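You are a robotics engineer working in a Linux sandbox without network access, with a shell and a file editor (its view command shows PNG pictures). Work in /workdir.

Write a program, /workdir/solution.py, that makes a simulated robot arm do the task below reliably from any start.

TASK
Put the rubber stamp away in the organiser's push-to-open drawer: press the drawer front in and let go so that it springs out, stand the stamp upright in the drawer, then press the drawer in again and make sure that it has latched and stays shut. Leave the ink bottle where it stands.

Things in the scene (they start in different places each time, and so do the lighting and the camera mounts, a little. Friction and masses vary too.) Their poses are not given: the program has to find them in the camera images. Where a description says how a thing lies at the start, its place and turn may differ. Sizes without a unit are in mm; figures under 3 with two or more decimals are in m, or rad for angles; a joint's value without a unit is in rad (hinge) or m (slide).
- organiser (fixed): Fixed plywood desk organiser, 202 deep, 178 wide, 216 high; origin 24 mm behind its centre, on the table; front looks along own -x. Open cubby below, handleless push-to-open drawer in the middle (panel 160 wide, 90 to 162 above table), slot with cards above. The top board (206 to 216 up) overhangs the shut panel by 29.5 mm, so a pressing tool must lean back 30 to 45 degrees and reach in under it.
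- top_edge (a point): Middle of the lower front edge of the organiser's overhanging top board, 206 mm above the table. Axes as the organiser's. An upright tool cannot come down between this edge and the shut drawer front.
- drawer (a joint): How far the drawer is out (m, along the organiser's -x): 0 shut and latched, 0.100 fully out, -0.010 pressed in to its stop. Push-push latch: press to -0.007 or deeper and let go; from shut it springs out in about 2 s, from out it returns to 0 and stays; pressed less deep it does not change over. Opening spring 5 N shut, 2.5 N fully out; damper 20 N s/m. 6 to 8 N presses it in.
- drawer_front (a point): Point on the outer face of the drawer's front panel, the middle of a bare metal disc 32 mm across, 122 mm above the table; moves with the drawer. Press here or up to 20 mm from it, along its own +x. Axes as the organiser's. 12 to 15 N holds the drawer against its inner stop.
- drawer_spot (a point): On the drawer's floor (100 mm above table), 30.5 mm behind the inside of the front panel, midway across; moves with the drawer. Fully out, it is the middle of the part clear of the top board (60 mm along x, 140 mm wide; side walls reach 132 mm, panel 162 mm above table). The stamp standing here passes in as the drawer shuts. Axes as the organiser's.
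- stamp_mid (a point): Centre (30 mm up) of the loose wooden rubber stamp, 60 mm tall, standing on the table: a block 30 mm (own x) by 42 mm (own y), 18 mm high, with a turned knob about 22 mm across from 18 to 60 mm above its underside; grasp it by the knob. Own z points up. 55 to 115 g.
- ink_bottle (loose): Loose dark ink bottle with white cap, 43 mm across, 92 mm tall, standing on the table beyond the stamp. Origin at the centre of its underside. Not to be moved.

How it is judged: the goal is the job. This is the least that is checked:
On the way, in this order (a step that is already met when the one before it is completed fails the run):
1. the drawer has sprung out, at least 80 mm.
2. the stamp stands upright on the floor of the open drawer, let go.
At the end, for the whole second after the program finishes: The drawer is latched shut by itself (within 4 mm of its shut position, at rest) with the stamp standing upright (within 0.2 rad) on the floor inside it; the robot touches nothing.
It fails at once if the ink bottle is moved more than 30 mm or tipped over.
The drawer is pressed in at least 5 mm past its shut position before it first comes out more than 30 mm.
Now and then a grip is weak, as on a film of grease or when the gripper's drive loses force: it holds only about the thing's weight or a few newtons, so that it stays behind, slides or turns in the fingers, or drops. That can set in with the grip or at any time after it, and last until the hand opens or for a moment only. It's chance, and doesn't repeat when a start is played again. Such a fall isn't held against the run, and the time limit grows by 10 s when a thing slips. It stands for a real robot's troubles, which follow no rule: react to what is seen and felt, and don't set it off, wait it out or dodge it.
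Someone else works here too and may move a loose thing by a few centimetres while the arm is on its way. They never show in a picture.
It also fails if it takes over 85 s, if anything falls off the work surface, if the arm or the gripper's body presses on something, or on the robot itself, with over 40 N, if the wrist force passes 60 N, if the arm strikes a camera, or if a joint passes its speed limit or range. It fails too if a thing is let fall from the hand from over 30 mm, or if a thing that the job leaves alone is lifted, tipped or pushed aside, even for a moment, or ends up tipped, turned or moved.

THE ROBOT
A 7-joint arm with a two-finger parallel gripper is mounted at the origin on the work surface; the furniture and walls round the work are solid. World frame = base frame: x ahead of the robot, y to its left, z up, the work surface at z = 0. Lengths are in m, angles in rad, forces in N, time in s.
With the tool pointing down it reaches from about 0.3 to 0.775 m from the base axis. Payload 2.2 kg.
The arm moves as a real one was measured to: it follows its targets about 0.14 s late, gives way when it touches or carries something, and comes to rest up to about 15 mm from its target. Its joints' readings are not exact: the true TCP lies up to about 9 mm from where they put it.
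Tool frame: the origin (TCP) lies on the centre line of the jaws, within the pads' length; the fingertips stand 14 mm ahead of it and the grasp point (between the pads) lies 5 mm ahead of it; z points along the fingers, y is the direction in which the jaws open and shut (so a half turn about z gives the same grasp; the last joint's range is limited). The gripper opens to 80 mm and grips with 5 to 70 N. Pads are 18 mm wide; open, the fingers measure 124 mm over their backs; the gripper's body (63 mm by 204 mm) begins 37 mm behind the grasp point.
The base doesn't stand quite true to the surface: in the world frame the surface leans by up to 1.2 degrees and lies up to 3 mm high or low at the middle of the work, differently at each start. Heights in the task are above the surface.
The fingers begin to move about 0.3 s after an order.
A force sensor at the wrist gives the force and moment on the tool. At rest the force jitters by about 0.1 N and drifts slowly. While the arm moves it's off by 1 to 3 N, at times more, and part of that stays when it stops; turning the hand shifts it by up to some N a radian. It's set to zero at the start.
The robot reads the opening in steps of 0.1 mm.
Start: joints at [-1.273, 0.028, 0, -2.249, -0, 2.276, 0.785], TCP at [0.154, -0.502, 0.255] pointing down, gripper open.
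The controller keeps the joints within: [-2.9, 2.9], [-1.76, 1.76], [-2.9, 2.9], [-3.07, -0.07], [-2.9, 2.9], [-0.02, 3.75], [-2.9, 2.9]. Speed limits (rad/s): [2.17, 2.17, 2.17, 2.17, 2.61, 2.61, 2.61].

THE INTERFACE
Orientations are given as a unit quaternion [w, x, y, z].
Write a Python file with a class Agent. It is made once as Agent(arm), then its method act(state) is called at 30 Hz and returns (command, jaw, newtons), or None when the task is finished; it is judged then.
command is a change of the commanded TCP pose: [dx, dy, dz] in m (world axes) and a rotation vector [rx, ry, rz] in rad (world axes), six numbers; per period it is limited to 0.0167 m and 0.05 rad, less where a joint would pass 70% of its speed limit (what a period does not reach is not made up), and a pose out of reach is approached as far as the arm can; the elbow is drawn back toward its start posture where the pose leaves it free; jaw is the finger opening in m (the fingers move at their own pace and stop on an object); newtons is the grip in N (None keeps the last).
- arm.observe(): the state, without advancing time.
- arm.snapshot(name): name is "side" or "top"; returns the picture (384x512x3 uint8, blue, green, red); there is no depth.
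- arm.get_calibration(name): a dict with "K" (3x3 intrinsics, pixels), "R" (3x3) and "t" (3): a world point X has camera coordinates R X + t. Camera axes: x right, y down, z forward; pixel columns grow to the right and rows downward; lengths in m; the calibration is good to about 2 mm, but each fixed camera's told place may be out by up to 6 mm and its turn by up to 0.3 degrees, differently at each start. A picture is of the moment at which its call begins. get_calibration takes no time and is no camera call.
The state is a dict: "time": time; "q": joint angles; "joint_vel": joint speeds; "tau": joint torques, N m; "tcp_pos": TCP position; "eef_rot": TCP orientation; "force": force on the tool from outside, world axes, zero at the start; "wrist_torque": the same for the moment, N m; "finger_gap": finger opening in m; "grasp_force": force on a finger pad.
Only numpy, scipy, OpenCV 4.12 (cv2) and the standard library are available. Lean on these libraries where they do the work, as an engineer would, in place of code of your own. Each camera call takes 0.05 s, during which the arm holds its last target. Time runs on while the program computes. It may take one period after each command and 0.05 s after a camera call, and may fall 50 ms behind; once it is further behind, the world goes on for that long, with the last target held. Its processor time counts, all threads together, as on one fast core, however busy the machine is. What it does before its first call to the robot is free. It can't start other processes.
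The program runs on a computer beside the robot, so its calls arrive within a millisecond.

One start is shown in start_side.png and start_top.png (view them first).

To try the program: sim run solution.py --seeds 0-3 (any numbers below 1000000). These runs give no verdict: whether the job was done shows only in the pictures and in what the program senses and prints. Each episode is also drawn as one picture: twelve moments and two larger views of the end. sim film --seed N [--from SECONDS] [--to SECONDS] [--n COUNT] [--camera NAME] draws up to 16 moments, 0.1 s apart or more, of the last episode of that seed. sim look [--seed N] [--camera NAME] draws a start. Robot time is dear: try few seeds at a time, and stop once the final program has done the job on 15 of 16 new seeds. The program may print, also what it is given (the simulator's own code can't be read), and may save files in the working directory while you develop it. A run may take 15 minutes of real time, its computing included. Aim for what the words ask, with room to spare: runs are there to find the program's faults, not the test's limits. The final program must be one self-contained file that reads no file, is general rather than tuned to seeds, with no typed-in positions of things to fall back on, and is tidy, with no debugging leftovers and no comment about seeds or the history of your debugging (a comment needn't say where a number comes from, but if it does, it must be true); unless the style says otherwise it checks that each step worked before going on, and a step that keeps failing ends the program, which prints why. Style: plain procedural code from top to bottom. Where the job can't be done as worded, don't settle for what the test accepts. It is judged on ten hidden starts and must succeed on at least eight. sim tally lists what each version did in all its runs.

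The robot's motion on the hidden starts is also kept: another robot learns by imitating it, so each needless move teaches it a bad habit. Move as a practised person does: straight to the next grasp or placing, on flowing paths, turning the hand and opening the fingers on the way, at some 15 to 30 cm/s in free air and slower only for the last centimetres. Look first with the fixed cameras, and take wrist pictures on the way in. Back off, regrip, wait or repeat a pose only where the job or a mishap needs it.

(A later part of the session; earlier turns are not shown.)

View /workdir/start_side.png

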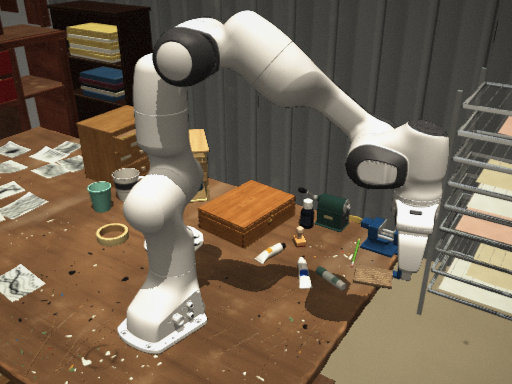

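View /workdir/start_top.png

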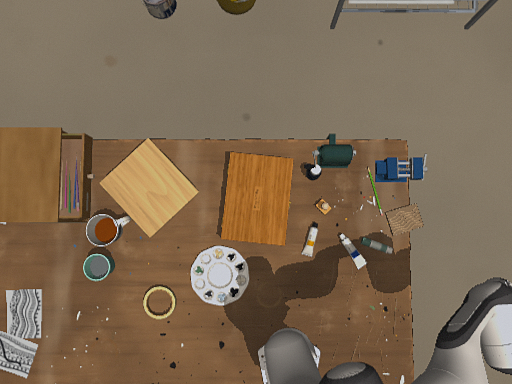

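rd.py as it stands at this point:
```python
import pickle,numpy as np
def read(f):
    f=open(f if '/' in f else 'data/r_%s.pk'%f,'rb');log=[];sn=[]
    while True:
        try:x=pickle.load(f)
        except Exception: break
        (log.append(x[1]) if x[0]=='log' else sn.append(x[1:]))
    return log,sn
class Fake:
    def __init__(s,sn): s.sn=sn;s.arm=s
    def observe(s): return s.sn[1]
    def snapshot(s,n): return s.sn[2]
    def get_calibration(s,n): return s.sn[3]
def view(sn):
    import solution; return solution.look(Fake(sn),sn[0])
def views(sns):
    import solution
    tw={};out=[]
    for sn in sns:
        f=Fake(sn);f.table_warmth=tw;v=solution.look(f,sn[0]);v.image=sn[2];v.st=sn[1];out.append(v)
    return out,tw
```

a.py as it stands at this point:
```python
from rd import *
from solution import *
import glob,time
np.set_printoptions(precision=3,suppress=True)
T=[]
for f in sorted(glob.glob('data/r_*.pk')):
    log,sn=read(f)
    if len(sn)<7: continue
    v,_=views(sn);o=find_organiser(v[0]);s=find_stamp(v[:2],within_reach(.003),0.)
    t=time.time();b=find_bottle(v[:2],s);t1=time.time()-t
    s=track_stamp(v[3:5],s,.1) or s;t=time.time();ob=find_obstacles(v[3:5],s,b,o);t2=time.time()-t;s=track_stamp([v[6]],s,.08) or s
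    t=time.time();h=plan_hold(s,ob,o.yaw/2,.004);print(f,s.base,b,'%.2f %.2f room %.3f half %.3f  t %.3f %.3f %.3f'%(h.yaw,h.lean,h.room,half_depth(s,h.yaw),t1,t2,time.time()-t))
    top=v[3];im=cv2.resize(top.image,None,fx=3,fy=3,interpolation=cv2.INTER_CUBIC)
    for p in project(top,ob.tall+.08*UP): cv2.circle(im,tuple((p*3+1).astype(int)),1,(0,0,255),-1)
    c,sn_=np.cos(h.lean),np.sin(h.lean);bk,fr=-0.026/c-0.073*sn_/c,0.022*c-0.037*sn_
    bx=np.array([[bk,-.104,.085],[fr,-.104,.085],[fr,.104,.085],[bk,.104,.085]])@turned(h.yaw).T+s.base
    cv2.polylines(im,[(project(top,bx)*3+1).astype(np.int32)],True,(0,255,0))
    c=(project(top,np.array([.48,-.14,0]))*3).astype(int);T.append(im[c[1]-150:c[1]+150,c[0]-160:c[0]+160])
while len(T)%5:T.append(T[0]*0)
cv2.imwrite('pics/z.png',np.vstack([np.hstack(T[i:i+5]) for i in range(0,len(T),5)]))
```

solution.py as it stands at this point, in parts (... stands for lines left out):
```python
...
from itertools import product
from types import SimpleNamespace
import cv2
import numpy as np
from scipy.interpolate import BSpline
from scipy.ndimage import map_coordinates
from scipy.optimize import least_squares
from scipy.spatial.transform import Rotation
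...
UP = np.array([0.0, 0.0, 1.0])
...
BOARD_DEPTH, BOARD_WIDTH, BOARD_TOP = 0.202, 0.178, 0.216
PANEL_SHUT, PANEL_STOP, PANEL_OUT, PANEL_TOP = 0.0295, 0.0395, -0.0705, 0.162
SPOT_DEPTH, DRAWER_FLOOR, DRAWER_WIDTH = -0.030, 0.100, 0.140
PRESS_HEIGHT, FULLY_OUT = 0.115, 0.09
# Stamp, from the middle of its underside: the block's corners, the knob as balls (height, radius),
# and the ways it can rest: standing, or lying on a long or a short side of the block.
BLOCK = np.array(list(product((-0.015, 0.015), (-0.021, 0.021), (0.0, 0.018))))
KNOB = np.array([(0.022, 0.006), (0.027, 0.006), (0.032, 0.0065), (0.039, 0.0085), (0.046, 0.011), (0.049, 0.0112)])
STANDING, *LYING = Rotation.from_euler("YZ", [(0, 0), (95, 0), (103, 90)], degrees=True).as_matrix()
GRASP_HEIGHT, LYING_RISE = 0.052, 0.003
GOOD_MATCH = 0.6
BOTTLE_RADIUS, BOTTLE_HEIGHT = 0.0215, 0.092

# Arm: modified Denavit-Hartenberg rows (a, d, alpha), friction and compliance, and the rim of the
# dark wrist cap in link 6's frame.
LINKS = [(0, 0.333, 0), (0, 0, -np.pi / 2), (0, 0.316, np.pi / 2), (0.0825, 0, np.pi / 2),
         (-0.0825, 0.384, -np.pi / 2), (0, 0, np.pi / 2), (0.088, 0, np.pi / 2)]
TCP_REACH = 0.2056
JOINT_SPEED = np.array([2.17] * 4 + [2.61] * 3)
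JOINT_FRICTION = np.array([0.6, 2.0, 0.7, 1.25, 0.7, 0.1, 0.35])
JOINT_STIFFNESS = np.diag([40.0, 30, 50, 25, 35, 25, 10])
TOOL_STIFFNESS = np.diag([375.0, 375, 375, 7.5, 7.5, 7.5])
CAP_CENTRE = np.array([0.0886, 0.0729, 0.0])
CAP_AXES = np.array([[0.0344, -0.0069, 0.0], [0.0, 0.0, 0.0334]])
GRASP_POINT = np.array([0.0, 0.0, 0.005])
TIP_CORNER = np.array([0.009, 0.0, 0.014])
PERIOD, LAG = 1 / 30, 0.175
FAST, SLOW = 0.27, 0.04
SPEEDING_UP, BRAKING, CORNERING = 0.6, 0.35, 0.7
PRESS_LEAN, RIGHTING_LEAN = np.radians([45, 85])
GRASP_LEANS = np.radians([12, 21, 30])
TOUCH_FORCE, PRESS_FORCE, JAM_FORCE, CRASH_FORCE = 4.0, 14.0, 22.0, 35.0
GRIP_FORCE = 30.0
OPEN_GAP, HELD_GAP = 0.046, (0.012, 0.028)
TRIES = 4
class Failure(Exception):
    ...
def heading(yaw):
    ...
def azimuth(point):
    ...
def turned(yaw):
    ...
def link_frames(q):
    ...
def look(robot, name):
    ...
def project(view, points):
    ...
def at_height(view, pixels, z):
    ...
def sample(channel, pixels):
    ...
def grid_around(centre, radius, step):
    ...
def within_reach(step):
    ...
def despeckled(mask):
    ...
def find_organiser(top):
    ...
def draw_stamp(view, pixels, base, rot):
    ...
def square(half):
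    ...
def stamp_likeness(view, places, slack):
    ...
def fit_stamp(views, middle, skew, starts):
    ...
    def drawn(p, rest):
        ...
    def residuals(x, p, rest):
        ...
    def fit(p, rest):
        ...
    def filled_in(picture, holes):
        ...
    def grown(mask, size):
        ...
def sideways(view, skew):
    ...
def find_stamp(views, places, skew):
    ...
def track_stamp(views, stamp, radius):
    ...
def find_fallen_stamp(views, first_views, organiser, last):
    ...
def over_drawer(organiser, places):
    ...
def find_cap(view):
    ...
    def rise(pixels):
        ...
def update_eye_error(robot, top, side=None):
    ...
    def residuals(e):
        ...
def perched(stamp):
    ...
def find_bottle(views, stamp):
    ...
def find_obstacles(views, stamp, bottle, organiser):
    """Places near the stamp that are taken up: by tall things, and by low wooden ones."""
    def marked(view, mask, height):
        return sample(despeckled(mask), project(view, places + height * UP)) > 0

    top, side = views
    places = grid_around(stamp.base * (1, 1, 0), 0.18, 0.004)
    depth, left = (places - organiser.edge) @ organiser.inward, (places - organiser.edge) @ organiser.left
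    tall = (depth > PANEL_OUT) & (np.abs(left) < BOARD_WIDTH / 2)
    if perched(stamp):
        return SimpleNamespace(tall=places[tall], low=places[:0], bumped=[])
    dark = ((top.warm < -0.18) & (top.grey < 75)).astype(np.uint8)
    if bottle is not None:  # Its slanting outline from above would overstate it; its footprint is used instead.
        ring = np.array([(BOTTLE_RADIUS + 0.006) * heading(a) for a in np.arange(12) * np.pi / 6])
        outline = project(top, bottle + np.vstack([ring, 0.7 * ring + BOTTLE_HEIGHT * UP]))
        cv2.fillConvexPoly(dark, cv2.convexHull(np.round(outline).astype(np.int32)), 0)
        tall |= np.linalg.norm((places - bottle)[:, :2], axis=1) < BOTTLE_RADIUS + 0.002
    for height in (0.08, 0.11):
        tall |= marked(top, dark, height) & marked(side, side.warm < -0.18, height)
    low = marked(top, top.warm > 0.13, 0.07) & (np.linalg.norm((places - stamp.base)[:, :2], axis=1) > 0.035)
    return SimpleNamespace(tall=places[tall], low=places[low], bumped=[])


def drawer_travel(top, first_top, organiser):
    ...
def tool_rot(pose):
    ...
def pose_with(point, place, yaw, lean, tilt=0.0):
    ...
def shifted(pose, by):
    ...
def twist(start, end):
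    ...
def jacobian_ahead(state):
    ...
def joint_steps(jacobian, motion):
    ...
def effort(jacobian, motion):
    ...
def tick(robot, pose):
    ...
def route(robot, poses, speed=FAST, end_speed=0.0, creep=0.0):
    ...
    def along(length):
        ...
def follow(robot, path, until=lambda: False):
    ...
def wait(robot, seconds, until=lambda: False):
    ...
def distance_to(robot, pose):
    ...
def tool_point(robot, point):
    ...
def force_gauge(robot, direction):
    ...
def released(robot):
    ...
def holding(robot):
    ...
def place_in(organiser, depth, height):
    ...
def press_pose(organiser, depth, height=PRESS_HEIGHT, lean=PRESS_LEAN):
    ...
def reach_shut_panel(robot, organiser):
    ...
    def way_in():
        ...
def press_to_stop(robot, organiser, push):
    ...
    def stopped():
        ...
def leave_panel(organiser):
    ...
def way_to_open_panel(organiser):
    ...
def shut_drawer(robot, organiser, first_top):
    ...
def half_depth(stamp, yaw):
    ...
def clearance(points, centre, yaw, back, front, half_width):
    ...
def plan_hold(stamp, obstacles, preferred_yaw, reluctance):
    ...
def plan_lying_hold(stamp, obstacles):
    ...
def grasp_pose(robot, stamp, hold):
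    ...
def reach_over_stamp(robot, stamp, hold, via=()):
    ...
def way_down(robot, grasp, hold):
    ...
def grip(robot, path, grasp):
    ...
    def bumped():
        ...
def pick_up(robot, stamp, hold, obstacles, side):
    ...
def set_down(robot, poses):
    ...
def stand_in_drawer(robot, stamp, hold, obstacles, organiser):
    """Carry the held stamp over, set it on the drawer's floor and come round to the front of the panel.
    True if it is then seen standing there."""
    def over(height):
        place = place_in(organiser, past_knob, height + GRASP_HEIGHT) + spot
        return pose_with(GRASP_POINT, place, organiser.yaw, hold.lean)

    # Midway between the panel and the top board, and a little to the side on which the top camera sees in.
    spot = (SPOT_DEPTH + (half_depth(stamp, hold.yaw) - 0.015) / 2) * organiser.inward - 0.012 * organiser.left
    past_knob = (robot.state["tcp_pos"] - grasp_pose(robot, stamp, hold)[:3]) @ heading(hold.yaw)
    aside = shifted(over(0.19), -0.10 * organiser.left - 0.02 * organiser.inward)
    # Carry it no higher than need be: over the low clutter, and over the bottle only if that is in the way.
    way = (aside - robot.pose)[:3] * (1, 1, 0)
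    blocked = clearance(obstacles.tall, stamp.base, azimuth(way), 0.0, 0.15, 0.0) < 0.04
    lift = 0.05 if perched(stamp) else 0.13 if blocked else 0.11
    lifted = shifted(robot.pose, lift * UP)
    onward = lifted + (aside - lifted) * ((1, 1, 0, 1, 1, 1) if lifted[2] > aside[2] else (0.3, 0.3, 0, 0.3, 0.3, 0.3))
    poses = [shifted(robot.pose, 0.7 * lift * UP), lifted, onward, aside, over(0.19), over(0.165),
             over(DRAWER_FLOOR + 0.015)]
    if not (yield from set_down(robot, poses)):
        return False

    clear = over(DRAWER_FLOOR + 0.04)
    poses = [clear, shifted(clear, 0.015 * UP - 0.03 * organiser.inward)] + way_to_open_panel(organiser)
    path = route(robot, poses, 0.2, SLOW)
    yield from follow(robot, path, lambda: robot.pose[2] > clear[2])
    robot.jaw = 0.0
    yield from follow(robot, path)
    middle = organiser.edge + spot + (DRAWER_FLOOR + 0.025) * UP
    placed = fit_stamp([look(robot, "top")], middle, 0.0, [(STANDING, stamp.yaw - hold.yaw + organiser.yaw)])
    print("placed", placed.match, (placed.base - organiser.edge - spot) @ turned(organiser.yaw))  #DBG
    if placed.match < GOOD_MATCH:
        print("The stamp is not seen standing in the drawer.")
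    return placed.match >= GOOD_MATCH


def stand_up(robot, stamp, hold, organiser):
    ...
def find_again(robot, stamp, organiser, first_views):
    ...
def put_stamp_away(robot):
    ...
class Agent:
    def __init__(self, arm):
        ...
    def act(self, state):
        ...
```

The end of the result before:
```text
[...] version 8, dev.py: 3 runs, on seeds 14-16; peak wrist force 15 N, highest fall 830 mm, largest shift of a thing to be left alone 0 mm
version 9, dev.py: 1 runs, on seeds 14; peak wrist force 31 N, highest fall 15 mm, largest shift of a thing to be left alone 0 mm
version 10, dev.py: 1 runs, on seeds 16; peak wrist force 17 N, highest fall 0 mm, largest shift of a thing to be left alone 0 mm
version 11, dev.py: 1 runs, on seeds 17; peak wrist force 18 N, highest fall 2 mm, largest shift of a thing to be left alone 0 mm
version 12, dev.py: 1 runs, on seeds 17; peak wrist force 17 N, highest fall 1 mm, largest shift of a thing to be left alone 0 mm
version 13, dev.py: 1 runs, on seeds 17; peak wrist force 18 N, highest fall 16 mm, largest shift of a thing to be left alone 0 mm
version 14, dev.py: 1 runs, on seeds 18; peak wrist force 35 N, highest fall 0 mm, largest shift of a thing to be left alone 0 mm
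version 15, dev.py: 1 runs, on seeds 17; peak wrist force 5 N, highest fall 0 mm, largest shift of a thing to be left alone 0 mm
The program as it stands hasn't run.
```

```bash
cd /workdir && sed -n 901,940p solution.py; cat > a5.py <<'E'
from rd import *
from solution import *
import glob
for f in sorted(glob.glob('data/r_*.pk')):
    log,sn=read(f)
    if len(sn)<7: continue
    v,_=views(sn);top=v[3]
    px=project(top,within_reach(.02)); g=sample(top.grey,px); w=sample(top.warm,px)
    m=(top.warm<-0.18)
    c=project(top,np.array([.5,-.2,0])).astype(int); sub=top.grey[c[1]-50:c[1]+50,c[0]-50:c[0]+50][m[c[1]-50:c[1]+50,c[0]-50:c[0]+50]]
    print(f,'table',np.median(g[abs(w)<.05]).round(), np.percentile(sub,[5,25,50,75,90]).round() if len(sub) else None)
E
python3 a5.py
```

View /workdir/start_top.png

```text
        else:
            hold = plan_hold(stamp, obstacles, hold.yaw, 0.02)
            side = look(robot, "side")
    else:
        raise Failure("the stamp could not be brought into the drawer")

    yield from shut_drawer(robot, organiser, first_views[0])
    print("The stamp is put away and the drawer has latched.")


class Agent:
    def __init__(self, arm):
        self.arm = arm
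        self.job = None

    def act(self, state):
        try:
            if self.job:
                return self.job.send(state)
            rot = Rotation.from_quat(state["eef_rot"], scalar_first=True)
            self.robot = SimpleNamespace(
                arm=self.arm, state=state, jaw=state["finger_gap"], sent_pos=state["tcp_pos"], sent_rot=rot,
                pose=np.r_[state["tcp_pos"], azimuth(rot.apply((1, 0, 0))), 0, 0], velocity=np.zeros(6),
                trail=[], forces=[], table_warmth={}, drag=np.zeros(7), trim=np.zeros(6), touching=False, eye_error=np.zeros(3))
            self.job = put_stamp_away(self.robot)
            return next(self.job)
        except StopIteration:
            return None
        except Failure as failure:
            print(f"Stopped: {failure}")
            return None
data/r_170358.pk table 99.0 [ 20.  46.  56. 113. 141.]
data/r_174773.pk table 93.0 [ 27.  47.  60.  71. 170.]
data/r_176701.pk table 98.0 [ 26.  49.  65.  78. 178.]
data/r_178434.pk table 86.0 [ 24.  41.  59.  67. 152.]
data/r_179629.pk table 96.0 [ 34.  51.  64.  75. 177.]
data/r_180516.pk table 89.0 [ 38.  51.  56.  65. 155.]
data/r_182622.pk table 97.0 [ 31.  50.  63.  73. 166.]
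data/r_191864.pk table 96.0 [ 22.  43.  57.  65. 159.]
data/r_192380.pk table 95.0 [ 41.  55.  66.  74. 158.]
data/r_192809.pk table 104.0 [ 41.  55.  62.  69. 148.]
data/r_193126.pk table 95.0 [ 21.  43.  56.  80. 172.]
data/r_193483.pk table 93.0 [ 26.  46.  60.  70. 167.]
data/r_194961.pk table 87.0 [ 23.  43.  57.  66. 151.]
data/r_195175.pk table 103.0 [ 24.  49.  59. 121. 154.]
data/r_195682.pk table 86.0 [ 19.  38.  50.  59. 140.]
data/r_197280.pk table 99.0 [ 21.  44.  57.  86. 156.]
data/r_203802.pk table 104.0 [ 23.  47.  58.  91. 147.]
data/r_203806.pk table 96.0 [ 26.  49.  63.  72. 166.]
```

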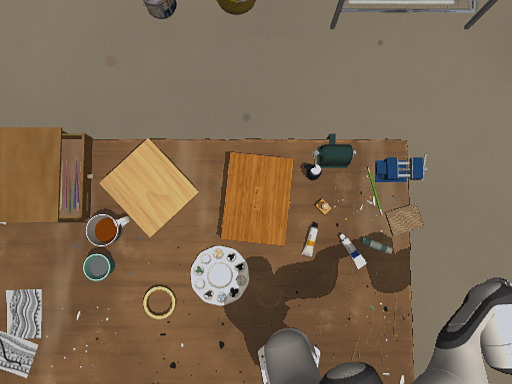

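```bash
cd /workdir && cat > a5.py <<'E'
from rd import *
from solution import *
T=[]
for f in ['180516','192809','192380']:
    log,sn=read('data/r_%s.pk'%f)
    v,_=views(sn);top=v[3]
    print(cv2.minMaxLoc(top.warm)[:2])
    c=project(top,np.array([.55,-.17,0])).astype(int); sl=np.s_[c[1]-50:c[1]+50,c[0]-50:c[0]+50]
    row=[top.image[sl]]+[cv2.cvtColor((m[sl]*255).astype(np.uint8),cv2.COLOR_GRAY2BGR) for m in (top.warm<-.18,top.warm<-.13,top.grey<75)]
    T.append(cv2.resize(np.hstack(row),None,fx=3,fy=3,interpolation=0))
cv2.imwrite('pics/z.png',np.vstack(T))
E
python3 a5.py
```

View /workdir/pics/z.png

```text
(-0.9258735179901123, 0.6689537763595581)
(-0.9508450031280518, 0.6610393524169922)
(-0.9655719995498657, 0.671512246131897)
```

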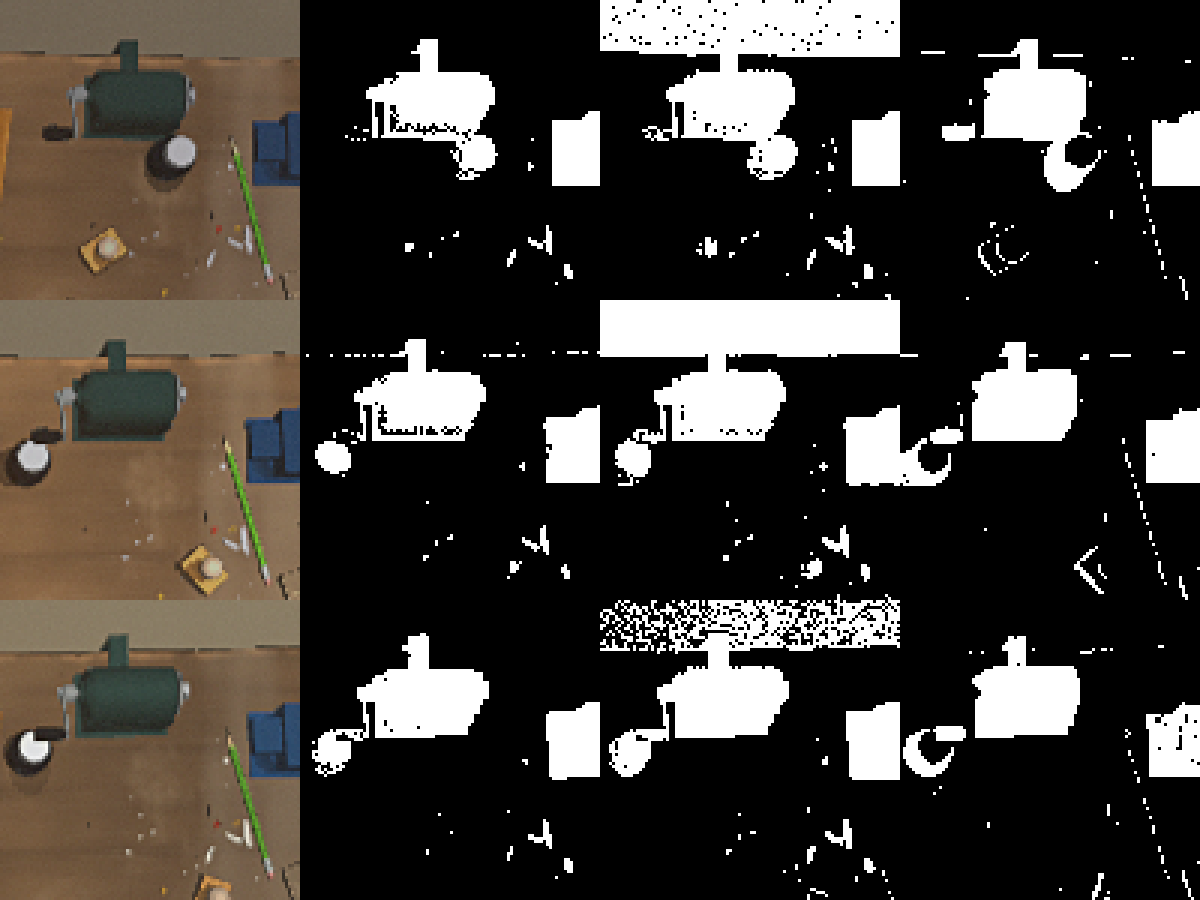

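```bash
cd /workdir && sed -i 's/dark = ((top.warm < -0.18) \& (top.grey < 75))/dark = ((top.warm < -0.08) \& (top.grey < 75))/; s/marked(side, side.warm < -0.18, height)/marked(side, (side.warm < -0.18) | (side.grey < 45), height)/' solution.py && python3 a.py
```

View /workdir/pics/z.png

```text
data/r_170358.pk [ 0.403 -0.236 -0.002] [ 0.491 -0.066 -0.002] -0.62 0.21 room 0.072 half 0.016  t 0.014 0.003 0.007
data/r_174773.pk [ 0.517 -0.117  0.002] [ 0.534 -0.172  0.002] -0.22 0.52 room 0.001 half 0.020  t 0.012 0.003 0.011
data/r_176701.pk [ 0.492 -0.162  0.002] [ 0.539 -0.096  0.002] -0.06 0.37 room 0.016 half 0.022  t 0.012 0.003 0.010
data/r_178434.pk [ 0.407 -0.185  0.012] [ 0.529 -0.141  0.012] 0.62 0.21 room 0.020 half 0.021  t 0.014 0.003 0.007
data/r_179629.pk [ 0.502 -0.211  0.   ] [ 0.52  -0.069  0.   ] -0.40 0.52 room 0.006 half 0.026  t 0.013 0.003 0.010
data/r_180516.pk [ 0.445 -0.116  0.01 ] [ 0.539 -0.18   0.01 ] 0.44 0.21 room 0.020 half 0.018  t 0.013 0.003 0.008
data/r_182622.pk [ 0.433 -0.226 -0.009] [ 0.539 -0.054 -0.009] 0.39 0.21 room 0.024 half 0.022  t 0.014 0.004 0.008
data/r_191864.pk [ 0.459 -0.121  0.001] [ 0.537 -0.057  0.001] 0.62 0.21 room 0.019 half 0.022  t 0.014 0.003 0.008
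data/r_192380.pk [ 0.396 -0.225 -0.006] [ 0.545 -0.04  -0.006] 1.05 0.21 room 0.019 half 0.017  t 0.013 0.004 0.006
data/r_192809.pk [ 0.426 -0.221 -0.012] [ 0.534 -0.043 -0.012] -0.83 0.21 room 0.034 half 0.016  t 0.013 0.003 0.007
data/r_193126.pk [ 0.49  -0.173 -0.006] [ 0.529 -0.076 -0.006] 0.01 0.52 room 0.019 half 0.026  t 0.011 0.003 0.009
data/r_193483.pk [ 0.443 -0.101 -0.003] [ 0.496 -0.06  -0.003] 0.82 0.21 room 0.018 half 0.023  t 0.013 0.004 0.011
data/r_194961.pk [ 0.442 -0.062 -0.003] [ 0.536 -0.186 -0.003] 0.39 0.21 room 0.026 half 0.015  t 0.013 0.003 0.010
data/r_195175.pk [ 0.496 -0.064 -0.003] [ 0.509 -0.155 -0.003] -0.65 0.21 room 0.010 half 0.022  t 0.014 0.003 0.012
data/r_195682.pk [ 0.495 -0.152 -0.002] [ 0.465 -0.058 -0.002] 1.01 0.21 room 0.002 half 0.019  t 0.013 0.003 0.011
data/r_197280.pk [ 0.426 -0.161  0.012] [ 0.526 -0.073  0.012] -0.01 0.21 room 0.065 half 0.015  t 0.014 0.004 0.007
data/r_203802.pk [ 0.424 -0.201  0.004] [ 0.526 -0.115  0.004] -0.27 0.21 room 0.039 half 0.021  t 0.013 0.003 0.008
data/r_203806.pk [ 0.45  -0.168 -0.001] [ 0.536 -0.104 -0.001] -0.27 0.21 room 0.029 half 0.021  t 0.013 0.003 0.009
```

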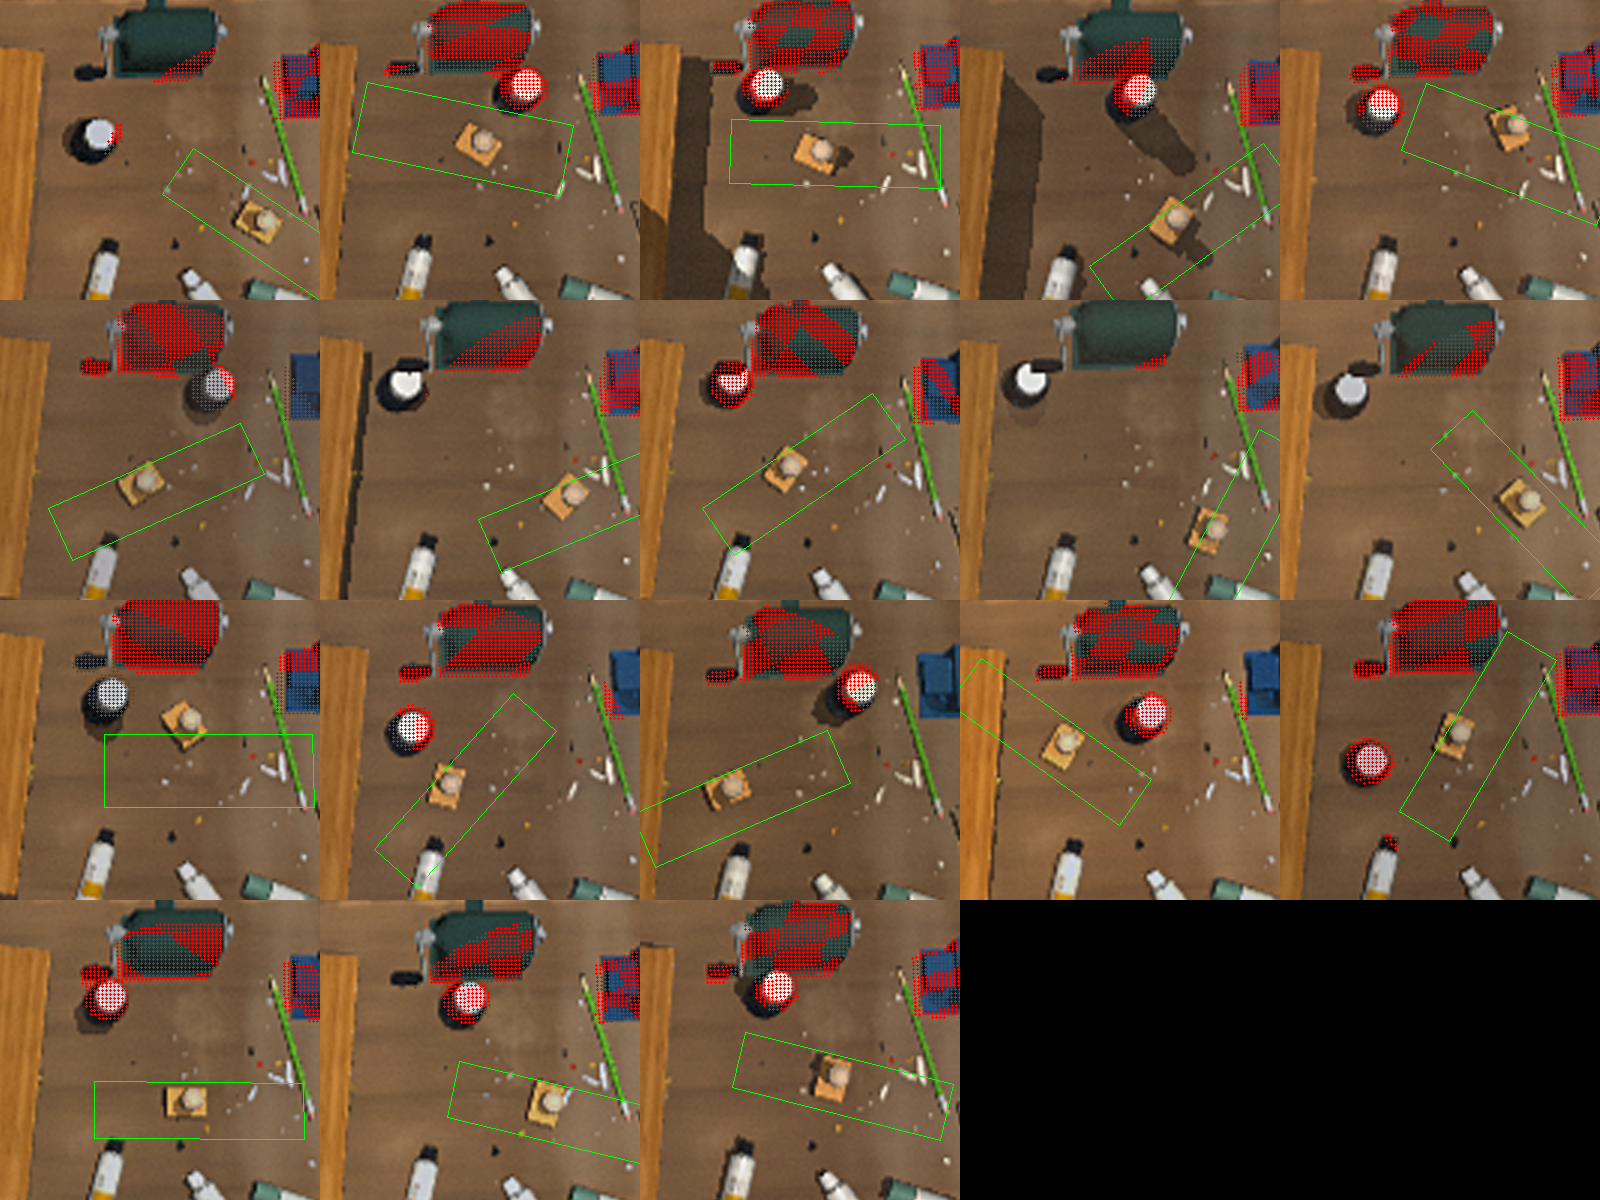

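```bash
cd /workdir && python3 - <<'E'
s=open('solution.py').read()
s=s.replace("BOTTLE_RADIUS, BOTTLE_HEIGHT = 0.0215, 0.092","BOTTLE_RADIUS, BOTTLE_CAP_RADIUS, BOTTLE_HEIGHT = 0.0215, 0.014, 0.092")
s=s.replace('''    dark = ((top.warm < -0.08)''','''    low = marked(top, top.warm > 0.13, 0.07) & (np.linalg.norm((places - stamp.base)[:, :2], axis=1) > 0.035)
    dark = ((top.warm < -0.08)''')
s=s.replace('''        tall |= np.linalg.norm((places - bottle)[:, :2], axis=1) < BOTTLE_RADIUS + 0.002
''','''        off_bottle = np.linalg.norm((places - bottle)[:, :2], axis=1)
        tall |= off_bottle < BOTTLE_CAP_RADIUS + 0.003
        low |= off_bottle < BOTTLE_RADIUS + 0.002
''')
s=s.replace(''', height)
    low = marked(top, top.warm > 0.13, 0.07) & (np.linalg.norm((places - stamp.base)[:, :2], axis=1) > 0.035)
    return''',''', height)
    return''')
s=s.replace("0.0, 0.15, 0.0) < 0.04","0.0, 0.15, 0.0) < 0.045")
s=s.replace('by tall things, and by low wooden ones."""','by things as tall as the hand\'s body comes down, and by lower ones."""')
open('solution.py','w').write(s)
E
python3 a.py
```

View /workdir/pics/z.png

```text
data/r_170358.pk [ 0.403 -0.236 -0.002] [ 0.491 -0.066 -0.002] -0.62 0.21 room 0.072 half 0.016  t 0.012 0.003 0.007
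data/r_174773.pk [ 0.517 -0.117  0.002] [ 0.534 -0.172  0.002] -0.22 0.52 room 0.001 half 0.020  t 0.012 0.003 0.011
data/r_176701.pk [ 0.492 -0.162  0.002] [ 0.539 -0.096  0.002] -0.06 0.37 room 0.016 half 0.022  t 0.012 0.003 0.010
data/r_178434.pk [ 0.407 -0.185  0.012] [ 0.529 -0.141  0.012] 0.62 0.21 room 0.020 half 0.021  t 0.012 0.003 0.007
data/r_179629.pk [ 0.502 -0.211  0.   ] [ 0.52  -0.069  0.   ] -0.40 0.52 room 0.006 half 0.026  t 0.013 0.003 0.010
data/r_180516.pk [ 0.445 -0.116  0.01 ] [ 0.539 -0.18   0.01 ] 0.53 0.21 room 0.019 half 0.017  t 0.013 0.003 0.008
data/r_182622.pk [ 0.433 -0.226 -0.009] [ 0.539 -0.054 -0.009] 0.39 0.21 room 0.024 half 0.022  t 0.012 0.003 0.007
data/r_191864.pk [ 0.459 -0.121  0.001] [ 0.537 -0.057  0.001] 0.62 0.21 room 0.019 half 0.022  t 0.012 0.003 0.009
data/r_192380.pk [ 0.396 -0.225 -0.006] [ 0.545 -0.04  -0.006] 1.05 0.21 room 0.019 half 0.017  t 0.012 0.003 0.006
data/r_192809.pk [ 0.426 -0.221 -0.012] [ 0.534 -0.043 -0.012] -0.83 0.21 room 0.034 half 0.016  t 0.012 0.003 0.007
data/r_193126.pk [ 0.49  -0.173 -0.006] [ 0.529 -0.076 -0.006] 0.01 0.52 room 0.019 half 0.026  t 0.013 0.003 0.011
data/r_193483.pk [ 0.443 -0.101 -0.003] [ 0.496 -0.06  -0.003] 0.82 0.21 room 0.018 half 0.023  t 0.012 0.003 0.010
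data/r_194961.pk [ 0.442 -0.062 -0.003] [ 0.536 -0.186 -0.003] 0.39 0.21 room 0.026 half 0.015  t 0.013 0.003 0.011
data/r_195175.pk [ 0.496 -0.064 -0.003] [ 0.509 -0.155 -0.003] -0.65 0.21 room 0.010 half 0.022  t 0.013 0.003 0.013
data/r_195682.pk [ 0.495 -0.152 -0.002] [ 0.465 -0.058 -0.002] 1.01 0.21 room 0.002 half 0.019  t 0.013 0.003 0.011
data/r_197280.pk [ 0.426 -0.161  0.012] [ 0.526 -0.073  0.012] -0.01 0.21 room 0.069 half 0.015  t 0.013 0.003 0.007
data/r_203802.pk [ 0.424 -0.201  0.004] [ 0.526 -0.115  0.004] -0.27 0.21 room 0.047 half 0.021  t 0.013 0.003 0.008
data/r_203806.pk [ 0.45  -0.168 -0.001] [ 0.536 -0.104 -0.001] -0.27 0.21 room 0.036 half 0.021  t 0.013 0.003 0.009
```

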